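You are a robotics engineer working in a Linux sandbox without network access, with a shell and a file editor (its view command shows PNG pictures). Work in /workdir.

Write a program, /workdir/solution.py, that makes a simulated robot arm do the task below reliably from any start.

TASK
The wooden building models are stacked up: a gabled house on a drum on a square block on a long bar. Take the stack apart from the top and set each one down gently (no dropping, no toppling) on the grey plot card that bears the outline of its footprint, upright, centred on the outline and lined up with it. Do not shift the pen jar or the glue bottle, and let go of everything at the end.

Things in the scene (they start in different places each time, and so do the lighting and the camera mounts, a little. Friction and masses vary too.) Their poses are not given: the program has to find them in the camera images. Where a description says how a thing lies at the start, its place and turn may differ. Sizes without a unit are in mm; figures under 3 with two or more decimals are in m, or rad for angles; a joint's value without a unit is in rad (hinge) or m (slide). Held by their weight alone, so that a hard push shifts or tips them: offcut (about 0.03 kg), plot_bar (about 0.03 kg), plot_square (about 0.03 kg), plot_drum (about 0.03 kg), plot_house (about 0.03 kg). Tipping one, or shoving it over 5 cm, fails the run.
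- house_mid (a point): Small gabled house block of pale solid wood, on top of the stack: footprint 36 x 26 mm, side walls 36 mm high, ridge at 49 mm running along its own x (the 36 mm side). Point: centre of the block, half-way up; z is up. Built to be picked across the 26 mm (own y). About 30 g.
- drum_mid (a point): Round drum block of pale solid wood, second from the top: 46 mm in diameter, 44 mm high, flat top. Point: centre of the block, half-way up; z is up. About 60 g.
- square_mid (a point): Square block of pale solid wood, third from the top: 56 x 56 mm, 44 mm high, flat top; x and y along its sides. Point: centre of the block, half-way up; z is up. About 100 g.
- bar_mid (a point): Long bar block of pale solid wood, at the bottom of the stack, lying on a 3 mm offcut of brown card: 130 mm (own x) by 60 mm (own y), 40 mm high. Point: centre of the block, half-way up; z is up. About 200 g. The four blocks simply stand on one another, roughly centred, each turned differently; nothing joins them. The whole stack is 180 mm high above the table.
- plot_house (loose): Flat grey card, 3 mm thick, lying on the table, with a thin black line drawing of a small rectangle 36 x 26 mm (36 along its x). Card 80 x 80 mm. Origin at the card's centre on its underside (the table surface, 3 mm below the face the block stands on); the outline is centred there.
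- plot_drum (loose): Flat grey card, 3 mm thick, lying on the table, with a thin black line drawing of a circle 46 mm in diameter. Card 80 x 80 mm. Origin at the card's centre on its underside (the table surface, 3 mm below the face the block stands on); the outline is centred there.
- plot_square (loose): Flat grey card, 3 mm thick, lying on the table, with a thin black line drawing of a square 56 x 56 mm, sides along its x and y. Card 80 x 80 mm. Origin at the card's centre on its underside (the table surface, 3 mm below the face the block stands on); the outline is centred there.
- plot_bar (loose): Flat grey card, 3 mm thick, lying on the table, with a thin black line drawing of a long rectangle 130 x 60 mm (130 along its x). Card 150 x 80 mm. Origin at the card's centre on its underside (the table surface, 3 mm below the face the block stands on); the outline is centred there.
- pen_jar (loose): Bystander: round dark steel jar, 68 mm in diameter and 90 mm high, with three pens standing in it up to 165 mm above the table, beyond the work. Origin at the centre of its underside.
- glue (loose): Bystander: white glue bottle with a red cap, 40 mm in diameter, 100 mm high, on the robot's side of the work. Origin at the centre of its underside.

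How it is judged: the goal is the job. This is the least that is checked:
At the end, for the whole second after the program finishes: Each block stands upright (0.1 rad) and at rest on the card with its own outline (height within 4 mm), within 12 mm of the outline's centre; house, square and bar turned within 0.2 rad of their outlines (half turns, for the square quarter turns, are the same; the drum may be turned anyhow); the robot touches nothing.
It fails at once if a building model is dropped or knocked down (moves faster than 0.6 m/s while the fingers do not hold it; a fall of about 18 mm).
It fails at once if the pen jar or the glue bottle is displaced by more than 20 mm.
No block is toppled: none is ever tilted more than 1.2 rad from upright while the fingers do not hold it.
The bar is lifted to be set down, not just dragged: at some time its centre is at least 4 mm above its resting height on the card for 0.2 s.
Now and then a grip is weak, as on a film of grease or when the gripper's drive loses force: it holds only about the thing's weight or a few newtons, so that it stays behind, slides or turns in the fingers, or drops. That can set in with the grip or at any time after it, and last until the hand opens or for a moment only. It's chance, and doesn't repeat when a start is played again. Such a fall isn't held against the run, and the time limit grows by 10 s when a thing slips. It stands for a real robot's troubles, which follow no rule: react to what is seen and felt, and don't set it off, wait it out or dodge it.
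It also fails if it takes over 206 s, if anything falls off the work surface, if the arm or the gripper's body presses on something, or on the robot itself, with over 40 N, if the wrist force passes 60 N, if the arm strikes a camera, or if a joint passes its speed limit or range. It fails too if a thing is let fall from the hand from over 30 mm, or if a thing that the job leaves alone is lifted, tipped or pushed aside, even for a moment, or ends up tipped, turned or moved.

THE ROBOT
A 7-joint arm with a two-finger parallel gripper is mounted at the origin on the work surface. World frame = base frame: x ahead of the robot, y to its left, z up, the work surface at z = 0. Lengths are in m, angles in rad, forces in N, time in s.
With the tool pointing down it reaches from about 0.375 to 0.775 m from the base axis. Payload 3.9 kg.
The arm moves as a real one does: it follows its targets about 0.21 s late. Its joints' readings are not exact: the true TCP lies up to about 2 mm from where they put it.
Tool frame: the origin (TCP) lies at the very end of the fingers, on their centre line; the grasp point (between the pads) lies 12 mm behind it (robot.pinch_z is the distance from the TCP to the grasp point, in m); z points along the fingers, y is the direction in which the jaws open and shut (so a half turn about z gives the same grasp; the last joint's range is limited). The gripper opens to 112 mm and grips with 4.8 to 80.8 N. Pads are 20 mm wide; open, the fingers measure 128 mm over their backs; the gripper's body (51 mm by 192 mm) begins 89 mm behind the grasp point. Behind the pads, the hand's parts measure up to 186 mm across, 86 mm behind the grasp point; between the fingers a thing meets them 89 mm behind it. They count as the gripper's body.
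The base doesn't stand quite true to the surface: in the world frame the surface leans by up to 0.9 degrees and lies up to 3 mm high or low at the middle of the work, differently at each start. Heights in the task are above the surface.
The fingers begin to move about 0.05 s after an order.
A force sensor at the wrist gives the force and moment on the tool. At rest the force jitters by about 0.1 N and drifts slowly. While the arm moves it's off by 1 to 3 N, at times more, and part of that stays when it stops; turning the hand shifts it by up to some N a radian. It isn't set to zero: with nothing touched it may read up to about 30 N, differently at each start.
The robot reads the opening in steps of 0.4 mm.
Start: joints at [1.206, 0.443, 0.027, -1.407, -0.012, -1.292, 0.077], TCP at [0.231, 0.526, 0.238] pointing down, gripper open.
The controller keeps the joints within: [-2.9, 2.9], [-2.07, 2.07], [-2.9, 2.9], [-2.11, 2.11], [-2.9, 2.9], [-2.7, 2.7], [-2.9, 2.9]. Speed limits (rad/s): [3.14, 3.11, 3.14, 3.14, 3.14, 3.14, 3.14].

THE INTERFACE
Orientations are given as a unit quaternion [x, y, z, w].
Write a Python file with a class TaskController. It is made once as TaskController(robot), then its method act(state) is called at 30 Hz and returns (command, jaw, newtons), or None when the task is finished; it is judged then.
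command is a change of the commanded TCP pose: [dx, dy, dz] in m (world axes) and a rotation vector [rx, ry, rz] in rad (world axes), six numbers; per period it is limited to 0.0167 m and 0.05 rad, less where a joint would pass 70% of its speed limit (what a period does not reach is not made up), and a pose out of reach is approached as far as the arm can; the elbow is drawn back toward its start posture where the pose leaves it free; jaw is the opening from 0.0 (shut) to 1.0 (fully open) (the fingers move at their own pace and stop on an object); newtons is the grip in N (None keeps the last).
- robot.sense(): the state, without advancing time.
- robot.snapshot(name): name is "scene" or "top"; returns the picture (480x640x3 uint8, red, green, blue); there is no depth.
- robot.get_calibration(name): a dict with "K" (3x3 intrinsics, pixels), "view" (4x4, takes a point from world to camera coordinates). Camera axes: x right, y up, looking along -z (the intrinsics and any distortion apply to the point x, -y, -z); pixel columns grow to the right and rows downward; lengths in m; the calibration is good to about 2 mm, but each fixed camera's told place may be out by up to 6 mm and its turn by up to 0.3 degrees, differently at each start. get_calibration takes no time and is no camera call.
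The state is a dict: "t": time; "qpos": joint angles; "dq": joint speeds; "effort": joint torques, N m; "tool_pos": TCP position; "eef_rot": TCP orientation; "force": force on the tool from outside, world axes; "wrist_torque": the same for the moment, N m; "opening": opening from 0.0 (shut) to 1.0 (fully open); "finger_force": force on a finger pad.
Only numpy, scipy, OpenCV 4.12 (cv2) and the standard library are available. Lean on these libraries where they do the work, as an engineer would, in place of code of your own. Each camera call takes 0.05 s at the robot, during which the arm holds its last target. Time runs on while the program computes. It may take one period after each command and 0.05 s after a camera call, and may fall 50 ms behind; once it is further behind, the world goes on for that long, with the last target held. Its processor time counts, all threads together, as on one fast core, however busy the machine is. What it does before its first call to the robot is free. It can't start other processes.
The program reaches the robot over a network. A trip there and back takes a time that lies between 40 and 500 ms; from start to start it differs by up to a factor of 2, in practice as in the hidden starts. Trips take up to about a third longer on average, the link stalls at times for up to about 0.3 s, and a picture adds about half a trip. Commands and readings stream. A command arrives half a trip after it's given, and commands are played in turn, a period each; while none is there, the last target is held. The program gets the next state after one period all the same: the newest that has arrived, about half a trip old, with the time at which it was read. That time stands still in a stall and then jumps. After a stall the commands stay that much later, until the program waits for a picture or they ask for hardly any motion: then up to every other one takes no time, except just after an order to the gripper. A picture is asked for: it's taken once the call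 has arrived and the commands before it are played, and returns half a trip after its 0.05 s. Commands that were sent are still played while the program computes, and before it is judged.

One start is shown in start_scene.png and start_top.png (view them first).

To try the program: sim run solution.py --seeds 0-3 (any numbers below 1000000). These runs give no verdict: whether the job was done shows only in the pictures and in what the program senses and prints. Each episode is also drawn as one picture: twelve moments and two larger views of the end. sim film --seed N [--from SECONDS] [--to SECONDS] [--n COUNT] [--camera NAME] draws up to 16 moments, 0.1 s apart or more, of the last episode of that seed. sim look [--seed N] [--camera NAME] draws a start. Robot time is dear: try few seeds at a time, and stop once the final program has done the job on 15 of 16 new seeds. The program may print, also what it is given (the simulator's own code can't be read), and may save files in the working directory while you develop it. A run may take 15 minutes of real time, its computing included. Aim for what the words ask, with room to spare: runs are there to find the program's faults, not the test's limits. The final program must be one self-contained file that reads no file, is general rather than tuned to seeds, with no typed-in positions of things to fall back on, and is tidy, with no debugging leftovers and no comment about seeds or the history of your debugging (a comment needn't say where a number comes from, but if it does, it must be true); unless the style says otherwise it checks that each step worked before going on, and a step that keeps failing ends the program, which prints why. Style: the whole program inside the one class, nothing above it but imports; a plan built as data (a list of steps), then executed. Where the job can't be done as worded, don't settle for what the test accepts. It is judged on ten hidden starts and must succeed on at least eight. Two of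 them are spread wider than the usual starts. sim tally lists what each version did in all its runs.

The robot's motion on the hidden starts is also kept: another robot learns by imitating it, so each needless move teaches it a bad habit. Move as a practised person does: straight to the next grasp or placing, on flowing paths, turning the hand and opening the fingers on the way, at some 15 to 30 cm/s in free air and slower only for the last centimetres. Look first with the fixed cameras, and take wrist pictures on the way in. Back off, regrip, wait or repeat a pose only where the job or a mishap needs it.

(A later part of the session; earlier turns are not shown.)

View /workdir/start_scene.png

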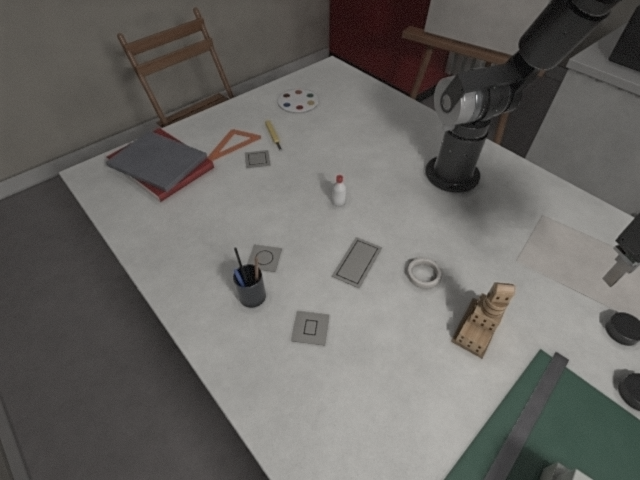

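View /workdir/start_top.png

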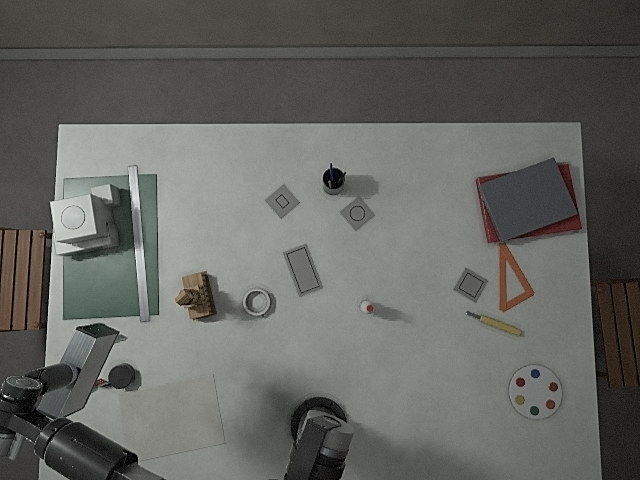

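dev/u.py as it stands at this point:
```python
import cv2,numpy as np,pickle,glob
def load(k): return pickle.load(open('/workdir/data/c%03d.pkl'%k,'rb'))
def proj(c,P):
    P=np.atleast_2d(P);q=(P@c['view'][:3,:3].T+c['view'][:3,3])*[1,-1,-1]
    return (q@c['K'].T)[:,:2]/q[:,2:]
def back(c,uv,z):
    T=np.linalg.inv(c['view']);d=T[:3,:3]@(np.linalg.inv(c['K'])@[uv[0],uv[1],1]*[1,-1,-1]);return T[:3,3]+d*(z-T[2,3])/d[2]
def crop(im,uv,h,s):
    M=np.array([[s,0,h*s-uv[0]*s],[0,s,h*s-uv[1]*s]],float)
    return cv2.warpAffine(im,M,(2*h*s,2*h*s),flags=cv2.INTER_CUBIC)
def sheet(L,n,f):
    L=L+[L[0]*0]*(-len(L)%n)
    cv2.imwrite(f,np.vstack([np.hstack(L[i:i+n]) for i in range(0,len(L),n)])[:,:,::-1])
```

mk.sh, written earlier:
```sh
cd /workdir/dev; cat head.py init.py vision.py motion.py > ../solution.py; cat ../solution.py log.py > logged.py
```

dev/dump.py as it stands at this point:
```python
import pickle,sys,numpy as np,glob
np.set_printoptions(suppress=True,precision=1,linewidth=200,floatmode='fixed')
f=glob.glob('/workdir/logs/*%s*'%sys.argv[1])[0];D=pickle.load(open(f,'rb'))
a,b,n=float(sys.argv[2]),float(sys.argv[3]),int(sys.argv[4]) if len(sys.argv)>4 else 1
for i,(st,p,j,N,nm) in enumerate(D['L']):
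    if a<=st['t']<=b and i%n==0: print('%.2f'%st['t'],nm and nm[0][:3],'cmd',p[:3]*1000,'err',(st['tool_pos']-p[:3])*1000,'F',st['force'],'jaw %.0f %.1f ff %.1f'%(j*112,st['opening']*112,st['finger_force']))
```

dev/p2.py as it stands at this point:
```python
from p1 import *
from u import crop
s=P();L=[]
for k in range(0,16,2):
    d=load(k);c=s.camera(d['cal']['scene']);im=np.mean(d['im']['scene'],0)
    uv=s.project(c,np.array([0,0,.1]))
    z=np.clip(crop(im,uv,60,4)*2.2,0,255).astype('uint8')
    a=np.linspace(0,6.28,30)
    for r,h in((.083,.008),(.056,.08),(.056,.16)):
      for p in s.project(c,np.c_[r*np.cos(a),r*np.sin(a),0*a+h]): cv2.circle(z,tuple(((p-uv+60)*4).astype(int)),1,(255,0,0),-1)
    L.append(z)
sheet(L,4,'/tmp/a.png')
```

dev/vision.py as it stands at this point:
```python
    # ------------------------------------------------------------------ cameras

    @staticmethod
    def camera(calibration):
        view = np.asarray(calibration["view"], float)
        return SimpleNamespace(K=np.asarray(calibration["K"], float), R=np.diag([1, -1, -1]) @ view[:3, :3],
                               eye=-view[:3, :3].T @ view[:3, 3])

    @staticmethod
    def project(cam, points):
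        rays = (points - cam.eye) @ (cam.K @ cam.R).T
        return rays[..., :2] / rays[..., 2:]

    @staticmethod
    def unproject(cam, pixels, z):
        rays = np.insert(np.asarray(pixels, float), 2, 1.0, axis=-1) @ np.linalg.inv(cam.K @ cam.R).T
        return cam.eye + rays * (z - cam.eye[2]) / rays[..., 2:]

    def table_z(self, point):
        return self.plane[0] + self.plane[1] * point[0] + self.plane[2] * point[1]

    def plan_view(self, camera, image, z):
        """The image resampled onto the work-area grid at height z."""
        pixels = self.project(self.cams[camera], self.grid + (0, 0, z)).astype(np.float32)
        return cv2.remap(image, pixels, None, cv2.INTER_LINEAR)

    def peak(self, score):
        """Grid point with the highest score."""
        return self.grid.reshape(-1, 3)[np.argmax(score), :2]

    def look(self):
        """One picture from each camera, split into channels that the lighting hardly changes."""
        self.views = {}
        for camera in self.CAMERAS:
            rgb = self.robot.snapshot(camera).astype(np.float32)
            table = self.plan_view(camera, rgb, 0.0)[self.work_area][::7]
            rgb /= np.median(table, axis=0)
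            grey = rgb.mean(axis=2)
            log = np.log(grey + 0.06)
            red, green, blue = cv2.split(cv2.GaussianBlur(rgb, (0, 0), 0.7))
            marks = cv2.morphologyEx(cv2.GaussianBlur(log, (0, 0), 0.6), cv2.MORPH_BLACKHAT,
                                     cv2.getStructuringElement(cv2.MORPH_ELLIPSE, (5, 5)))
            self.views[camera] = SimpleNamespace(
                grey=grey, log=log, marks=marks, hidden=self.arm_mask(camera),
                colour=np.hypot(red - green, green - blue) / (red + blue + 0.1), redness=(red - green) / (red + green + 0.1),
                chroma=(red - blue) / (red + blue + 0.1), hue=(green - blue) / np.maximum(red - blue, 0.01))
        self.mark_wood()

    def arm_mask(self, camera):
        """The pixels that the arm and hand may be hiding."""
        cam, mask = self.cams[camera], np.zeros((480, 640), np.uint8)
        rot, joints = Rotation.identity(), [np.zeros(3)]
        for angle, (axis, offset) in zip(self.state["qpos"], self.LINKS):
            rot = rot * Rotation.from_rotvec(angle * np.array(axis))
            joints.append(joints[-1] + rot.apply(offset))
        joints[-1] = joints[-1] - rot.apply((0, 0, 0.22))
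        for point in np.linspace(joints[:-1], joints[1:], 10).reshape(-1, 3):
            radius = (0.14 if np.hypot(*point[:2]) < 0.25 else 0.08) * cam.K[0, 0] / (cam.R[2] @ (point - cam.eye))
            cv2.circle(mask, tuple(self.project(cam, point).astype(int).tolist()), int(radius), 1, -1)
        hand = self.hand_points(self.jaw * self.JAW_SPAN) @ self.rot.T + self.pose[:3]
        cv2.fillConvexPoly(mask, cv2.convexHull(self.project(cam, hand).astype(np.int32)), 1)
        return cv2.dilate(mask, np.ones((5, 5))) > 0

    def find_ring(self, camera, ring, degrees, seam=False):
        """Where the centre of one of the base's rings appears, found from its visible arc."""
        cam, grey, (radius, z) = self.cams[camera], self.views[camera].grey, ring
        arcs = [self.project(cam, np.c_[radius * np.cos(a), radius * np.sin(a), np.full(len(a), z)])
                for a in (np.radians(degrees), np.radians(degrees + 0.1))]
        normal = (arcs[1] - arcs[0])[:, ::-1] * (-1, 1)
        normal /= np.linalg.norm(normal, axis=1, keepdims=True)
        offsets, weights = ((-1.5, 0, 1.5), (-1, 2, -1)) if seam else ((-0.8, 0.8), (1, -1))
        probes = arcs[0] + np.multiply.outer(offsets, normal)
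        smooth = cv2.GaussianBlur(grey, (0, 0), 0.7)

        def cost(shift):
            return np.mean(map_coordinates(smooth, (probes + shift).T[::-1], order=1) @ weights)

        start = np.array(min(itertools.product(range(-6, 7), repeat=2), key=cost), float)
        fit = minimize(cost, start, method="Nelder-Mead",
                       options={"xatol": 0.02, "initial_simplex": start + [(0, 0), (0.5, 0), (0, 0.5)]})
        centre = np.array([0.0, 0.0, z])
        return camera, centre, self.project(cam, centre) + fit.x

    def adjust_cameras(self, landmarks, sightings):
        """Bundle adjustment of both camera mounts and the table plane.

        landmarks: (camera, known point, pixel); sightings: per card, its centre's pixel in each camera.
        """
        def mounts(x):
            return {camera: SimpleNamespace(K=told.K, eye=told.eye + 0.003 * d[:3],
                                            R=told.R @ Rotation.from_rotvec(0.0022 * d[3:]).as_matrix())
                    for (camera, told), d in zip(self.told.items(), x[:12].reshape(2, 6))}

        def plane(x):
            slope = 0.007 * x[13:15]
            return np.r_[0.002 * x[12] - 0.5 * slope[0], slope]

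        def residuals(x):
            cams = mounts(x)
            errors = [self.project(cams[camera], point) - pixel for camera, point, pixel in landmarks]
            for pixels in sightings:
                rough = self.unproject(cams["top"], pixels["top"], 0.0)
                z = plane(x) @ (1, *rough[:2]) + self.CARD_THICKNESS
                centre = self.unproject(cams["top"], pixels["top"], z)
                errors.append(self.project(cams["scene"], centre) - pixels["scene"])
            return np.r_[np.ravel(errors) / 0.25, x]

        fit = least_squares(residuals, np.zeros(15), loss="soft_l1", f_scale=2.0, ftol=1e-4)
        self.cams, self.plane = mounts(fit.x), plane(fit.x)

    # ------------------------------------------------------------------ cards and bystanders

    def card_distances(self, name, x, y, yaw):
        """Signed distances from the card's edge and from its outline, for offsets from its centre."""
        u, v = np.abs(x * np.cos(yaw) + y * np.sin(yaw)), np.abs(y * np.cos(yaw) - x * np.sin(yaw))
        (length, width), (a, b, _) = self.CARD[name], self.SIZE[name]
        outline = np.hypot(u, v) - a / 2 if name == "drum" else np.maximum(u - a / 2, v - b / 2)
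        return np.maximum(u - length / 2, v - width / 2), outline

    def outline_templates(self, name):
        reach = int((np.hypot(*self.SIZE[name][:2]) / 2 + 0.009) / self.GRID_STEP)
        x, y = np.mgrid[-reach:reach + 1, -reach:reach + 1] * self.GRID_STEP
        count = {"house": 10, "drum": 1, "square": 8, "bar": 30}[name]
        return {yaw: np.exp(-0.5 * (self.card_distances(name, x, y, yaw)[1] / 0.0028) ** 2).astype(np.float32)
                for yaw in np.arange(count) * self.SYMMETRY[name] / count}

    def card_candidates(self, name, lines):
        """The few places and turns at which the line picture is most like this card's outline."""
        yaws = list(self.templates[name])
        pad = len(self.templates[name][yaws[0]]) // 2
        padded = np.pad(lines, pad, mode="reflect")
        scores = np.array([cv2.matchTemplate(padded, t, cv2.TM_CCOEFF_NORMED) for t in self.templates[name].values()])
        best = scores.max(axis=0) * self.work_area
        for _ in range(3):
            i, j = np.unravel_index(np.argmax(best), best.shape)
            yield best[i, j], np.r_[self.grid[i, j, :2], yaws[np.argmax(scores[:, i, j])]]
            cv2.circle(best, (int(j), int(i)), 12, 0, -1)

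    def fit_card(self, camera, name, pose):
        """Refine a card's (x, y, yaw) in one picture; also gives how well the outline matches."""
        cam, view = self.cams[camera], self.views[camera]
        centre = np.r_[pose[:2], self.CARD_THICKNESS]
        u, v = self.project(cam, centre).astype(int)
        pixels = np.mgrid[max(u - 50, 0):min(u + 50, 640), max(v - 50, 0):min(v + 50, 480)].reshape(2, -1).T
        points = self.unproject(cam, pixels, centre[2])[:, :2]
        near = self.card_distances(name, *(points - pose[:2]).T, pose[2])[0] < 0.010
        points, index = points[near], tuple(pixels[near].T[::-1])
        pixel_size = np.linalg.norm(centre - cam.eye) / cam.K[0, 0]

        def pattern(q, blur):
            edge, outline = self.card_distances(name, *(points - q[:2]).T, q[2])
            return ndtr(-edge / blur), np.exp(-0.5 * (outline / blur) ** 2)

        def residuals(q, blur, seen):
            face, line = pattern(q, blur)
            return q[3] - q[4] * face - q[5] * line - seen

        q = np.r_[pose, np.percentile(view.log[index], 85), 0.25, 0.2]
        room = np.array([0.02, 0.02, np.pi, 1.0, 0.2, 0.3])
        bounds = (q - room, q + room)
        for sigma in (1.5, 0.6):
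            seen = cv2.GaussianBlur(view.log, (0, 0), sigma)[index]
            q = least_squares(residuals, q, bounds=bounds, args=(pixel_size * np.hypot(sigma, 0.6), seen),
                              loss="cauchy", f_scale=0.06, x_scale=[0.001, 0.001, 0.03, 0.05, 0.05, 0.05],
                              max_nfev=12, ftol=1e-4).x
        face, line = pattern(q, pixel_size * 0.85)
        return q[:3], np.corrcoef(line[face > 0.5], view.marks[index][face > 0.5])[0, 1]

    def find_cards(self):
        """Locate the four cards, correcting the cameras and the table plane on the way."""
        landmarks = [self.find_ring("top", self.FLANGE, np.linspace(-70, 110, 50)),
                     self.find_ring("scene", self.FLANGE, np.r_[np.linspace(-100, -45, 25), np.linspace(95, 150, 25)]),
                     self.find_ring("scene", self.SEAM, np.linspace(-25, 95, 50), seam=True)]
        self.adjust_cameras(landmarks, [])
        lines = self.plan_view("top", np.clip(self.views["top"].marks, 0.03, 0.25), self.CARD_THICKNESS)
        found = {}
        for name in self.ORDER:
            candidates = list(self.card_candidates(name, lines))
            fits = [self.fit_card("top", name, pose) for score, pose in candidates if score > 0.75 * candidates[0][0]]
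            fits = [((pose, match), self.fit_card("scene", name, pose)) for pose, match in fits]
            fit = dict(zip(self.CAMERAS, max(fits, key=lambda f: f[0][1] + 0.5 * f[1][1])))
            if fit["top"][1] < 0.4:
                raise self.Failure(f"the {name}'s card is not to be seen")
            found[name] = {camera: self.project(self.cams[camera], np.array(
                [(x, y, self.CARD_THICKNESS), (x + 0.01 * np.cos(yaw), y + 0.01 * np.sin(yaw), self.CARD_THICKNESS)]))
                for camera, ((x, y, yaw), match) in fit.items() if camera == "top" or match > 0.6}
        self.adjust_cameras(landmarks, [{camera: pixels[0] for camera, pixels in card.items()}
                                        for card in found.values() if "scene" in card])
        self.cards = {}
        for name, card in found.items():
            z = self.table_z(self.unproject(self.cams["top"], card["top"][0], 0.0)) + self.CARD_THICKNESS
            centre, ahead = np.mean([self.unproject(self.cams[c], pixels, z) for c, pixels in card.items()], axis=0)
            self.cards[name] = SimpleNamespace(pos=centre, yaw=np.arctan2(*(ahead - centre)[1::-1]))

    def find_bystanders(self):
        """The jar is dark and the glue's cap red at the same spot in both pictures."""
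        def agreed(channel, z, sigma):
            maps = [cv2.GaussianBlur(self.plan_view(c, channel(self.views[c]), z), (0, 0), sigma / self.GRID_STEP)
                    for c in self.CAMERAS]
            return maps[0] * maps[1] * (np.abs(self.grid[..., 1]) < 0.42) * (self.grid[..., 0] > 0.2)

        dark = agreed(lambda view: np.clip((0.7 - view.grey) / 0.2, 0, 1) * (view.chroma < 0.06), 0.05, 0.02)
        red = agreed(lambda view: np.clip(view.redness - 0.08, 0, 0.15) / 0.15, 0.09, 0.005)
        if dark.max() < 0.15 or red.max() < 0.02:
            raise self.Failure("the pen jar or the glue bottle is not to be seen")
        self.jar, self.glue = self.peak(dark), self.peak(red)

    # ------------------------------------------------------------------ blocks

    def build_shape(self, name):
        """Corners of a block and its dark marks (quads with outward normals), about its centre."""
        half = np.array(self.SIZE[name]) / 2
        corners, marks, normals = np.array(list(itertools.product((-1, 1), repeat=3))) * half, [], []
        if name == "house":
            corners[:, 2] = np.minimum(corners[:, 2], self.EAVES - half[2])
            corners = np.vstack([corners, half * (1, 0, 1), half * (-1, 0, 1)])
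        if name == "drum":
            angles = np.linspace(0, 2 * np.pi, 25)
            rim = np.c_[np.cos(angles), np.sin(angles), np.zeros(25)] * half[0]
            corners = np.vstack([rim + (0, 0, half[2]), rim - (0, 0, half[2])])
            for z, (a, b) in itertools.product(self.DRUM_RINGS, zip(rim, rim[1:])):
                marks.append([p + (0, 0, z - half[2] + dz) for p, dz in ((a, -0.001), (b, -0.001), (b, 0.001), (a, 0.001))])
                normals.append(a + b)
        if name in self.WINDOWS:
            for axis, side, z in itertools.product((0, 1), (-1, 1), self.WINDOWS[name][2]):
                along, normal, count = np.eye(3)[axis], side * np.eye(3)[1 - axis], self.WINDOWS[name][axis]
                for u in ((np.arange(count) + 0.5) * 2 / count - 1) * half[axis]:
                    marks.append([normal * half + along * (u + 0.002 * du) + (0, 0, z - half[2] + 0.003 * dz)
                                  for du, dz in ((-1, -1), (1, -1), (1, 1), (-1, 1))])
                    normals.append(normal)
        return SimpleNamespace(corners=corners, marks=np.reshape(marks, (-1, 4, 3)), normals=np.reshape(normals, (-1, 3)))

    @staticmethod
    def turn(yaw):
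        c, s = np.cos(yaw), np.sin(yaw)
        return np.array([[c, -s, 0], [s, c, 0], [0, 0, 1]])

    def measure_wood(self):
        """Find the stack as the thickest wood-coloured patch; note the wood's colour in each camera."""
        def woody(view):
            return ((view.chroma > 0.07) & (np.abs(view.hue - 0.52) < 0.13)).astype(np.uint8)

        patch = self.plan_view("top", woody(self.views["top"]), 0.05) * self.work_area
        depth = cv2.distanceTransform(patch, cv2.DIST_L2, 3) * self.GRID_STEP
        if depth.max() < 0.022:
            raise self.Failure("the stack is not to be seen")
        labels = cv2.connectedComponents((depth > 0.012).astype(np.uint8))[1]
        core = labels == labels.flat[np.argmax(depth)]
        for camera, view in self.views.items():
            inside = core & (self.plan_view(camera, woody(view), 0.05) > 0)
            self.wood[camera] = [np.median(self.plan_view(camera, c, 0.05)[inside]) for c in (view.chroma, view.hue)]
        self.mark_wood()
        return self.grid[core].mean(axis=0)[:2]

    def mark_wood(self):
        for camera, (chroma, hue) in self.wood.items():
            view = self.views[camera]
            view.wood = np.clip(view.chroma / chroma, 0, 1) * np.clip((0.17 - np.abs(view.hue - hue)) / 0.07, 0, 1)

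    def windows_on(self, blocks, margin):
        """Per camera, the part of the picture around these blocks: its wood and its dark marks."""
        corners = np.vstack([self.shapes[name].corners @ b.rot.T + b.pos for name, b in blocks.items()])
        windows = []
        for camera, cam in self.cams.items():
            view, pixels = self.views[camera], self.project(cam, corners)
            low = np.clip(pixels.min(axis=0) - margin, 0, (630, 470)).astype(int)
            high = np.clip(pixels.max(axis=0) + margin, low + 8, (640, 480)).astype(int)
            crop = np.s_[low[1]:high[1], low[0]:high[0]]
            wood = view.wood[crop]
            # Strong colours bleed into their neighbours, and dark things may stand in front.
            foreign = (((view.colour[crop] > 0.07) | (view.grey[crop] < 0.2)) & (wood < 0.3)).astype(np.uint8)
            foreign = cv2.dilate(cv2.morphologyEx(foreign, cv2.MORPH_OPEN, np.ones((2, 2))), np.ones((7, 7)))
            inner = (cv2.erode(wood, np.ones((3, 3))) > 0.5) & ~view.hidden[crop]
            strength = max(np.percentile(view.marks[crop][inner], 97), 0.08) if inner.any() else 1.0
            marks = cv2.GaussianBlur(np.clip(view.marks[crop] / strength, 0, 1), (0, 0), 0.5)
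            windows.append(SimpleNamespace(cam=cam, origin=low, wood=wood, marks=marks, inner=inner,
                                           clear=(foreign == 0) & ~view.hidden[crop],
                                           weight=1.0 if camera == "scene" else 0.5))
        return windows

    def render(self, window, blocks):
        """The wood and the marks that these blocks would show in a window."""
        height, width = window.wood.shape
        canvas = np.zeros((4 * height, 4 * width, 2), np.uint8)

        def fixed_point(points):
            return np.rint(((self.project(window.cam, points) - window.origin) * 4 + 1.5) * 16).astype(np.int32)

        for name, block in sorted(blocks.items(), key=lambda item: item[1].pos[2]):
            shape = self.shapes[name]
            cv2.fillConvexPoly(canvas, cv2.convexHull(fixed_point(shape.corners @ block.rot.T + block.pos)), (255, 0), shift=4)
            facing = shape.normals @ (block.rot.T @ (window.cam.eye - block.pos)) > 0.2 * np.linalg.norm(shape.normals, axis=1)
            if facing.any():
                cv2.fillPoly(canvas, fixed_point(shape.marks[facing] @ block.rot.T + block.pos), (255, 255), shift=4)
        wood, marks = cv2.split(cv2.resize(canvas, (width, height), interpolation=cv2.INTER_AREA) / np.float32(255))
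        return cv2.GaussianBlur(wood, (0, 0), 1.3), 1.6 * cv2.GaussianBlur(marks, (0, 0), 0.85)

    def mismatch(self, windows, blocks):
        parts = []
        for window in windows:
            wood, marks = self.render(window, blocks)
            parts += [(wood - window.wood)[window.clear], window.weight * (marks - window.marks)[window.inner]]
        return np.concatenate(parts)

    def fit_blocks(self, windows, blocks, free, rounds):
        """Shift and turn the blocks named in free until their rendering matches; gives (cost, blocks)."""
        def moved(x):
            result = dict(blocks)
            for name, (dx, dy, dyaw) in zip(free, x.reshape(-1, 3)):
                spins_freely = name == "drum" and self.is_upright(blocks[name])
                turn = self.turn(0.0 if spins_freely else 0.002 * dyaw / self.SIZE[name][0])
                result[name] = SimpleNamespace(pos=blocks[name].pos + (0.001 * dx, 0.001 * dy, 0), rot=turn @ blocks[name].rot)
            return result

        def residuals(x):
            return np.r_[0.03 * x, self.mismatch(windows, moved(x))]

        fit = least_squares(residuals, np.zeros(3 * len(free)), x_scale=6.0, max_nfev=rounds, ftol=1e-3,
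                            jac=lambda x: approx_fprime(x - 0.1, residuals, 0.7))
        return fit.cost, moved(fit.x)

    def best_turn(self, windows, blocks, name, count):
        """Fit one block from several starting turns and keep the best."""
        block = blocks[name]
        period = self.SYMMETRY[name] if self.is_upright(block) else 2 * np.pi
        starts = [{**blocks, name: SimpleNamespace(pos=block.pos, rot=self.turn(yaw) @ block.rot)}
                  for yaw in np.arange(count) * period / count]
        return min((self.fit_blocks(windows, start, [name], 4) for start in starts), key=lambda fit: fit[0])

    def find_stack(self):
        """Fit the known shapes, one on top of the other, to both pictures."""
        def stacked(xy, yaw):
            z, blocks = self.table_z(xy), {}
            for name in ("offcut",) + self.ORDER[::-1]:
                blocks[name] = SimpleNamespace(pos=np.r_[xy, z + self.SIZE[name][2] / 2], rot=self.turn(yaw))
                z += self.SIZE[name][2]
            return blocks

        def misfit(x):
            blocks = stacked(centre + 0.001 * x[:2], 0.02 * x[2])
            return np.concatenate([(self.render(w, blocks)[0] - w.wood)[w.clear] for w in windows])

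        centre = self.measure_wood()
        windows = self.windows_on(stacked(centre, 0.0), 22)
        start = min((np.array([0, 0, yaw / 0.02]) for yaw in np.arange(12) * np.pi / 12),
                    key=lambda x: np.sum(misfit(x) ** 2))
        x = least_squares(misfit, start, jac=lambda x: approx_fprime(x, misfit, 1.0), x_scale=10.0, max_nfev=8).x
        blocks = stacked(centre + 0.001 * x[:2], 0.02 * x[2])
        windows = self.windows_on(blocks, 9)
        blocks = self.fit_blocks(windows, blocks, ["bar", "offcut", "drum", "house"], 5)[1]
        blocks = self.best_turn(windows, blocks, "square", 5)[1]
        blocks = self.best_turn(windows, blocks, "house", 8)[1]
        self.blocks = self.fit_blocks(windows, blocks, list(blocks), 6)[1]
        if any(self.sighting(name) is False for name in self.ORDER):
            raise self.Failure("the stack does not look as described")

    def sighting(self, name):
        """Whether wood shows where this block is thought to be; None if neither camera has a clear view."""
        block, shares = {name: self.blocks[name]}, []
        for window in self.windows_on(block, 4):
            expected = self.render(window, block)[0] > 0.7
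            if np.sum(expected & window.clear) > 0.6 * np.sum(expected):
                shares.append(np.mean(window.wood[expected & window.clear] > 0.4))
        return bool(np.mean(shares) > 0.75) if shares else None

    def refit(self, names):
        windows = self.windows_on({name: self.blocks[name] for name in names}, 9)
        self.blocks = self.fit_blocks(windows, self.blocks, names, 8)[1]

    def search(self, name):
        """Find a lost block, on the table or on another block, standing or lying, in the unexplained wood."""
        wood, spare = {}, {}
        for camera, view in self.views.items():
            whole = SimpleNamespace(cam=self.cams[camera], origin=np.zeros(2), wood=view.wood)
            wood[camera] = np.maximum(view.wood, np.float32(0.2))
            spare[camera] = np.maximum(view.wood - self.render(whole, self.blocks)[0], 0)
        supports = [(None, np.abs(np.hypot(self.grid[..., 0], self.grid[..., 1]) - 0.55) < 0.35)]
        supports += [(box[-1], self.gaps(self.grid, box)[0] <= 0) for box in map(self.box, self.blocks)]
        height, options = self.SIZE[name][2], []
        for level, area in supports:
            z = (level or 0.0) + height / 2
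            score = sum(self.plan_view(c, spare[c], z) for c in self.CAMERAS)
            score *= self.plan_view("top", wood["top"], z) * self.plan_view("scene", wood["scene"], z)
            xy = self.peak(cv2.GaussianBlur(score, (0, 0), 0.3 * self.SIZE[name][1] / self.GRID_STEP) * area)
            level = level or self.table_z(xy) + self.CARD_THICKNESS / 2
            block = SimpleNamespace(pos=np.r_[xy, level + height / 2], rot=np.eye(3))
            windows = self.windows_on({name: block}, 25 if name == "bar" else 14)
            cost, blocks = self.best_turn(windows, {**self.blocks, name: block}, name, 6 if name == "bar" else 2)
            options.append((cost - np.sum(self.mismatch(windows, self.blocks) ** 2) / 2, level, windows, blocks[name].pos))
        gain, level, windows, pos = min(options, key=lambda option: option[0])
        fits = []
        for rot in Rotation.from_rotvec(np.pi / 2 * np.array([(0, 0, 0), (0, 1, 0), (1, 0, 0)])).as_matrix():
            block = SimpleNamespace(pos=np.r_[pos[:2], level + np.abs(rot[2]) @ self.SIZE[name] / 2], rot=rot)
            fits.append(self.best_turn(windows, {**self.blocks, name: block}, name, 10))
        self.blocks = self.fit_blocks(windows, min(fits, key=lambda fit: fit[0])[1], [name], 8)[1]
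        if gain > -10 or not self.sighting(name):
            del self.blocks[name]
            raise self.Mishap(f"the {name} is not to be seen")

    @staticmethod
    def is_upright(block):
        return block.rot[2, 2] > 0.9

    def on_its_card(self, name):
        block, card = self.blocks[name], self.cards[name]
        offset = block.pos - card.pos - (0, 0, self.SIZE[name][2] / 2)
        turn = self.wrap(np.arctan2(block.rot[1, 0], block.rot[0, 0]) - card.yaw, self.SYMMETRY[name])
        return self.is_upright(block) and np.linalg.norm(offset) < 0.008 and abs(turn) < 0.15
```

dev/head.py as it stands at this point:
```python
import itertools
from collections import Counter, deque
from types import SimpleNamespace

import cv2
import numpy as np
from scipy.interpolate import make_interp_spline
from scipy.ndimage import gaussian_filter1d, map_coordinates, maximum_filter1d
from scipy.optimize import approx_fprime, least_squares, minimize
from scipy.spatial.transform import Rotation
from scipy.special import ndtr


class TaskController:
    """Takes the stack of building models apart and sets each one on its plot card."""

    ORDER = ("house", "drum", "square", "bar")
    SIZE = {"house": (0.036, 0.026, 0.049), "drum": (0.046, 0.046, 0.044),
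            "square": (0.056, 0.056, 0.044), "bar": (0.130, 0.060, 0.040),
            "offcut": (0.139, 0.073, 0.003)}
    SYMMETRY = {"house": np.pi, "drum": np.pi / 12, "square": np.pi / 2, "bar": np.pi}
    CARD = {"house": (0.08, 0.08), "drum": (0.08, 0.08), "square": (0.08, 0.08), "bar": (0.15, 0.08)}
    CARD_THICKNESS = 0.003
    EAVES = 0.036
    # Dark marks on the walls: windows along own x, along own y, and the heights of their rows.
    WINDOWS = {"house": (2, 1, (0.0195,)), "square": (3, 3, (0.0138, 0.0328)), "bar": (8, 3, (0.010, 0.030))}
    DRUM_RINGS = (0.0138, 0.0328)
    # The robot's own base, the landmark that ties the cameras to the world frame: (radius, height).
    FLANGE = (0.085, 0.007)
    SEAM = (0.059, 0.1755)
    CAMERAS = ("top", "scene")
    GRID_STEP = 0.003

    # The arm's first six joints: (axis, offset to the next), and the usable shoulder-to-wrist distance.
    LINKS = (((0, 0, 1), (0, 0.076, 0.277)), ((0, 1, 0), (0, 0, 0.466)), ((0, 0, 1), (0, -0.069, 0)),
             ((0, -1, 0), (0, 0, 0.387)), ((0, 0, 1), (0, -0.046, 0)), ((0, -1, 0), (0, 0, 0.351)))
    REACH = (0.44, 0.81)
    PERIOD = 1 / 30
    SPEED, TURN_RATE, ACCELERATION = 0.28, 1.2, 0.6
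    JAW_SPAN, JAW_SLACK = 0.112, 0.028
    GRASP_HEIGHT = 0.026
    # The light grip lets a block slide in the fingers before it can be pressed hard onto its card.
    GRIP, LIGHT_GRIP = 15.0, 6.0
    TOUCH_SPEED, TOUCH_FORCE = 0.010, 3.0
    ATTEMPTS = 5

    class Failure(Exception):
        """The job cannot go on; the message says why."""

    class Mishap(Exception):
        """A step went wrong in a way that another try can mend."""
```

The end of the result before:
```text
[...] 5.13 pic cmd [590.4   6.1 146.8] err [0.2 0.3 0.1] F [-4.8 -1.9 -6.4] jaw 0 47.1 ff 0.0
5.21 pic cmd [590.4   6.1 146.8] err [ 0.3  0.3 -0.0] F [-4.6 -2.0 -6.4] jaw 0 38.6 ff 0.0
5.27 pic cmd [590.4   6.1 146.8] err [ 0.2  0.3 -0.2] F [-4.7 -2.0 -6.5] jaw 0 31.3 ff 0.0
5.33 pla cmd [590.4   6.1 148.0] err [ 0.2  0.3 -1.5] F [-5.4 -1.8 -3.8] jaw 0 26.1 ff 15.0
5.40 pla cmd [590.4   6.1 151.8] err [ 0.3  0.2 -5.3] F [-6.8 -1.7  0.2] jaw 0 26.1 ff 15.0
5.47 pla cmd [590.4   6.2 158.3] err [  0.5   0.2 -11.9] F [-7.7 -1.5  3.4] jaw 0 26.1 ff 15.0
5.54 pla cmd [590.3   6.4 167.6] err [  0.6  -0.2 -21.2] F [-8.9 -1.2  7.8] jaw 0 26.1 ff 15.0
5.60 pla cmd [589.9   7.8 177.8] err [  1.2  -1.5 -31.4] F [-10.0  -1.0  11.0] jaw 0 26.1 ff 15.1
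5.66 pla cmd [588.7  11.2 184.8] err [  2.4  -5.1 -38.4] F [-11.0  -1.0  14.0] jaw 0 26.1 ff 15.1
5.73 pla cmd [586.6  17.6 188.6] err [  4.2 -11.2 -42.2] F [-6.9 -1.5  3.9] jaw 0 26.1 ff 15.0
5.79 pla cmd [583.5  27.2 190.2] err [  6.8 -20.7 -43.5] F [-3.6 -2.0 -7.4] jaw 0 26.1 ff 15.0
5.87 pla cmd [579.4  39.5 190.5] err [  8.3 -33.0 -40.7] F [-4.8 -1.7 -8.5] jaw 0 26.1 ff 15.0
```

```bash
cd /workdir/dev; cat > t4.py <<'E'
import sys,time,os
from u import *
exec(open('../solution.py').read())
np.set_printoptions(suppress=True,precision=1,linewidth=170)
class Rb:
    pinch_z=.0115
    def __init__(s,cal): s.cal=cal
    def snapshot(s,n): return s.im[n]
    def get_calibration(s,n): return s.cal[n]
def start(k):
    d=load(k);r=Rb(d['cal']);r.im={n:d['im'][n][0] for n in d['im']};s=TaskController(r);s.state=d['state'];s.adopt_measured_pose();s.look();return d,s
def replay(tag,i):
    D=pickle.load(open((glob.glob('/workdir/logs/*%s*'%tag)+glob.glob('/workdir/old/*%s*'%tag))[0],'rb'));r=Rb(D['cal']);s=TaskController(r)
    def at(i):
        p=D['pics'][2*i];r.im={'top':p[2],'scene':D['pics'][2*i+1][2]};s.state,s.pose,s.jaw=p[3:6];s.rot=s.hand_rotation(s.pose);s.look()
    at(0);s.find_cards();s.find_bystanders();s.find_stack()
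    if i: at(i);s.blocks=dict(D['pics'][2*i][6])
    return D,s
def overlay(s,n,I,h=80,z=3):
    c=s.cams[n];uv=s.project(c,s.pose[:3]+[0,0,.12]);J=np.clip(crop(I,uv,h,z)*1.5,0,255).astype('uint8')
    B=np.array(list(itertools.product((-.0255,.0255),(-.096,.096),(-.1005,-.18))));F=np.array(list(itertools.product((-.01,.01),(-.064,.064),(0,))))
    for p in s.project(c,np.vstack([B,F])@s.rot.T+s.pose[:3]): cv2.circle(J,tuple(((p-uv+h)*z).astype(int).tolist()),2,(255,0,0),-1)
    return J
if __name__=='__main__':
    L=[]
    for k in (0,3,6,7):
        d,s=start(k);s.find_cards()
        for n in s.CAMERAS: L.append(overlay(s,n,d['im'][n][0]))
    for t,i in (('9950',1),('9952',2),('11907',1),('12456',3)):
        D,s=replay(t,i)
        for n in s.CAMERAS: L.append(overlay(s,n,s.robot.im[n]))
    sheet(L,4,'/tmp/a.png')
E
python3 t4.py
```

View /tmp/a.png

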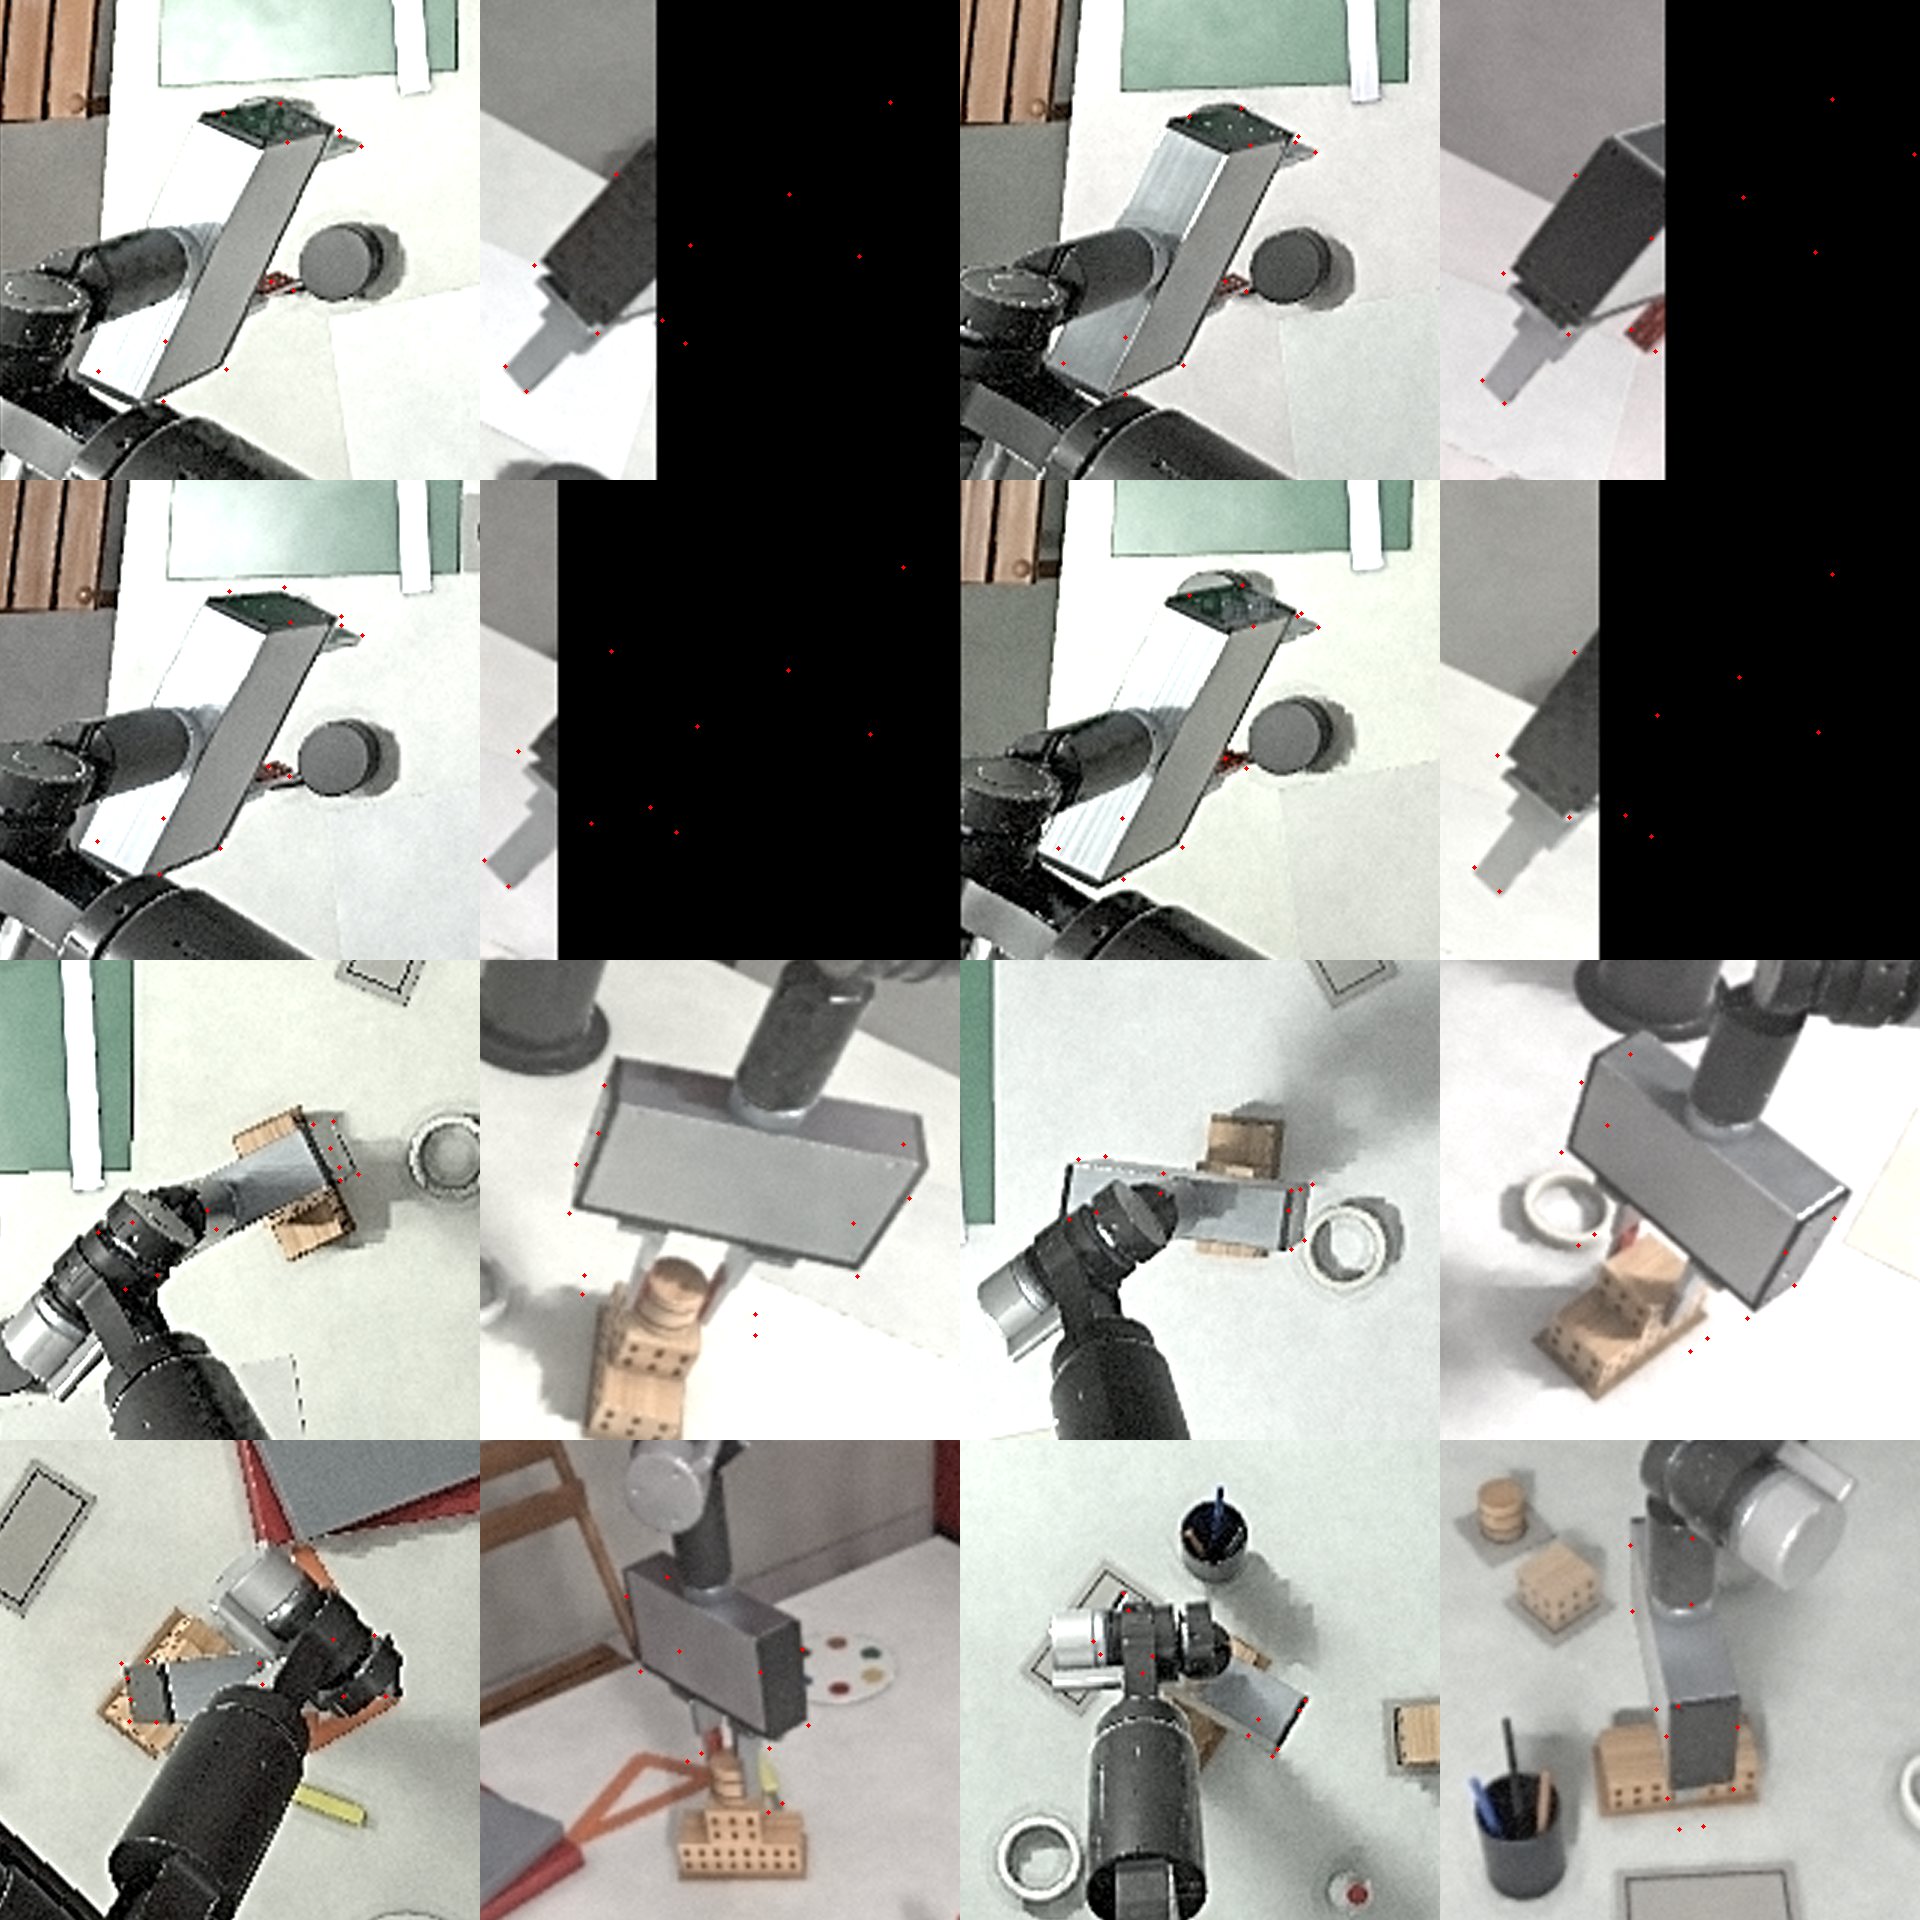

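```bash
cd /workdir/dev; python3 - <<'E'
t=open('vision.py').read()
a=t.index("    def find_ring");b=t.index("    def adjust_cameras")
t=t[:a]+'''    def find_contour(self, camera, strokes, seam=False):
        """Slide a known contour of the robot onto the picture; gives (camera, its middle, where that appears).

        Each stroke is a run of points, with the brighter side on its right as seen; a seam is a dark line.
        """
        cam = self.cams[camera]
        traces = [self.project(cam, stroke) for stroke in strokes]
        normals = np.vstack([np.gradient(trace, axis=0)[:, ::-1] * (-1, 1) for trace in traces])
        normals /= np.linalg.norm(normals, axis=1, keepdims=True)
        offsets, weights = ((-1.5, 0, 1.5), (-1, 2, -1)) if seam else ((-0.8, 0.8), (1, -1))
        probes = np.vstack(traces) + np.multiply.outer(offsets, normals)
        if probes[..., 0].max() > 635:
            return None
        smooth = cv2.GaussianBlur(self.views[camera].grey, (0, 0), 0.7)

        def cost(shift):
            return np.mean(map_coordinates(smooth, (probes + shift).T[::-1], order=1, mode="nearest") @ weights)

        start = np.array(min(itertools.product(range(-6, 7), repeat=2), key=cost), float)
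        fit = minimize(cost, start, method="Nelder-Mead",
                       options={"xatol": 0.02, "initial_simplex": start + [(0, 0), (0.5, 0), (0, 0.5)]})
        middle = np.vstack(strokes).mean(axis=0)
        return camera, middle, self.project(cam, middle) + fit.x

    def find_landmarks(self):
        """The robot's base and hand, whose places are known, in the pictures."""
        def arc(ring, start, stop):
            angles = np.radians(np.linspace(start, stop, 30))
            return np.c_[ring[0] * np.cos(angles), ring[0] * np.sin(angles), np.full(30, ring[1])]

        def edges(corners):
            corners = np.array(corners) @ self.rot.T + self.pose[:3]
            return [np.linspace(a, b, 24)[2:-2] for a, b in zip(corners, corners[1:])]

        found = [self.find_contour("top", [arc(self.FLANGE, -70, 110)]),
                 self.find_contour("scene", [arc(self.FLANGE, -100, -45), arc(self.FLANGE, 95, 150)]),
                 self.find_contour("scene", [arc(self.SEAM, -25, 95)], seam=True),
                 self.find_contour("top", edges(self.BODY_EDGE)),
                 self.find_contour("scene", edges(self.FINGER_EDGE))]
        return [landmark for landmark in found if landmark]

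'''+t[b:]
a=t.index("        landmarks = [self.find_ring");b=t.index("        self.adjust_cameras(landmarks, [])")
t=t[:a]+"        landmarks = self.find_landmarks()\n"+t[b:]
open('vision.py','w').write(t)
t=open('head.py').read()
t=t.replace('''    # The robot's own base, the landmark that ties the cameras to the world frame: (radius, height).
''','''    # Landmarks on the robot that tie the cameras to its frame, measured in its pictures: two rings
    # of the base (radius, height), and edges of the hand's body and of one open finger (tool frame).
''').replace('''    CAMERAS =''','''    BODY_EDGE = ((-0.0255, -0.096, -0.190), (-0.0255, -0.096, -0.104), (-0.0255, 0.096, -0.104))
    FINGER_EDGE = ((-0.010, 0.060, -0.040), (-0.010, 0.060, 0.0), (0.010, 0.060, 0.0), (0.010, 0.060, -0.040))
    CAMERAS =''')
open('head.py','w').write(t)
E
sh mk.sh; cat > t5.py <<'E'
from t4 import *
R=[];L=[]
for k in range(16):
    d,s=start(k);lm=s.find_landmarks()
    s.find_landmarks=lambda:lm[:3];s.find_cards()
    r=[px-s.project(s.cams[c],p) for c,p,px in lm];r+=[[np.nan]*2]*(5-len(r));R.append(np.ravel(r));print(k,R[-1])
    if k<16:
      for (c,p,px),E in zip(lm[3:],(s.BODY_EDGE,s.FINGER_EDGE)):
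        h=60 if c=='top' else 20;z=240//(2*h);J=np.clip(crop(d['im'][c][0],px,h,z)*1.4,0,255).astype('uint8');q=s.project(s.told[c],np.array(E)@s.rot.T+s.pose[:3])-s.project(s.told[c],p)
        cv2.polylines(J,[((q+h)*z).astype('int32')],False,(255,0,0));L.append(J)
np.set_printoptions(precision=2);print(np.nanmean(R,0),np.nanstd(R,0));sheet(L,8,'/tmp/a.png')
E
python3 t5.py
```

View /tmp/a.png

```text
0 [ 0.  -0.1  0.2  0.  -0.  -0.1 -0.6 -1.3 -1.8  1.6]
1 [-0.1  0.   0.   0.1 -0.  -0.   0.  -0.  -1.   1.5]
2 [-0.1 -0.1  0.1 -0.  -0.1 -0.1 -0.6 -0.3 -0.7  1.6]
3 [-0.1  0.1  0.  -0.2 -0.1  0.1  0.4 -1.2 -1.6  1.7]
4 [ 0.  -0.2 -0.  -0.1  0.1 -0.1 -0.7 -0.3 -0.7  1.8]
5 [-0.  -0.2 -0.2 -0.2  0.3 -0.  -0.  -1.1 -1.9  2.1]
6 [ 0.2 -0.2  0.3 -0.2  0.   0.1 -0.6  0.8  nan  nan]
7 [ 0.  -0.1 -0.2 -0.   0.2  0.  -0.6 -1.1 -2.2  2.3]
8 [ 0.1  0.  -0.2  0.3  0.2 -0.2 -1.5  0.7 -0.1  1.6]
9 [-0.2  0.  -0.1  0.1  0.  -0.1 -0.6 -0.8 -1.4  0.8]
10 [ 0.  -0.  -0.   0.1  0.1  0.  -0.4 -0.6 -1.7  1.7]
11 [-0.  -0.1 -0.2 -0.1  0.2  0.1  0.5 -0.6 -1.9  1.9]
12 [-0.  -0.1 -0.1 -0.1  0.1 -0.1 -0.5  0.1 -1.   1.3]
13 [ 0.  -0.  -0.1  0.1  0.1 -0.1 -0.9  0.1 -1.1  1.6]
14 [-0.1 -0.1  0.  -0.1  0.  -0.1 -1.3  1.  -0.4  0.7]
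15 [ 0.1 -0.2  0.1  0.   0.1 -0.1  0.1 -0.8 -1.4  0.8]
[-0.01 -0.06 -0.03 -0.02  0.08 -0.04 -0.46 -0.34 -1.26  1.53] [0.09 0.07 0.13 0.12 0.11 0.09 0.53 0.71 0.58 0.44]
```

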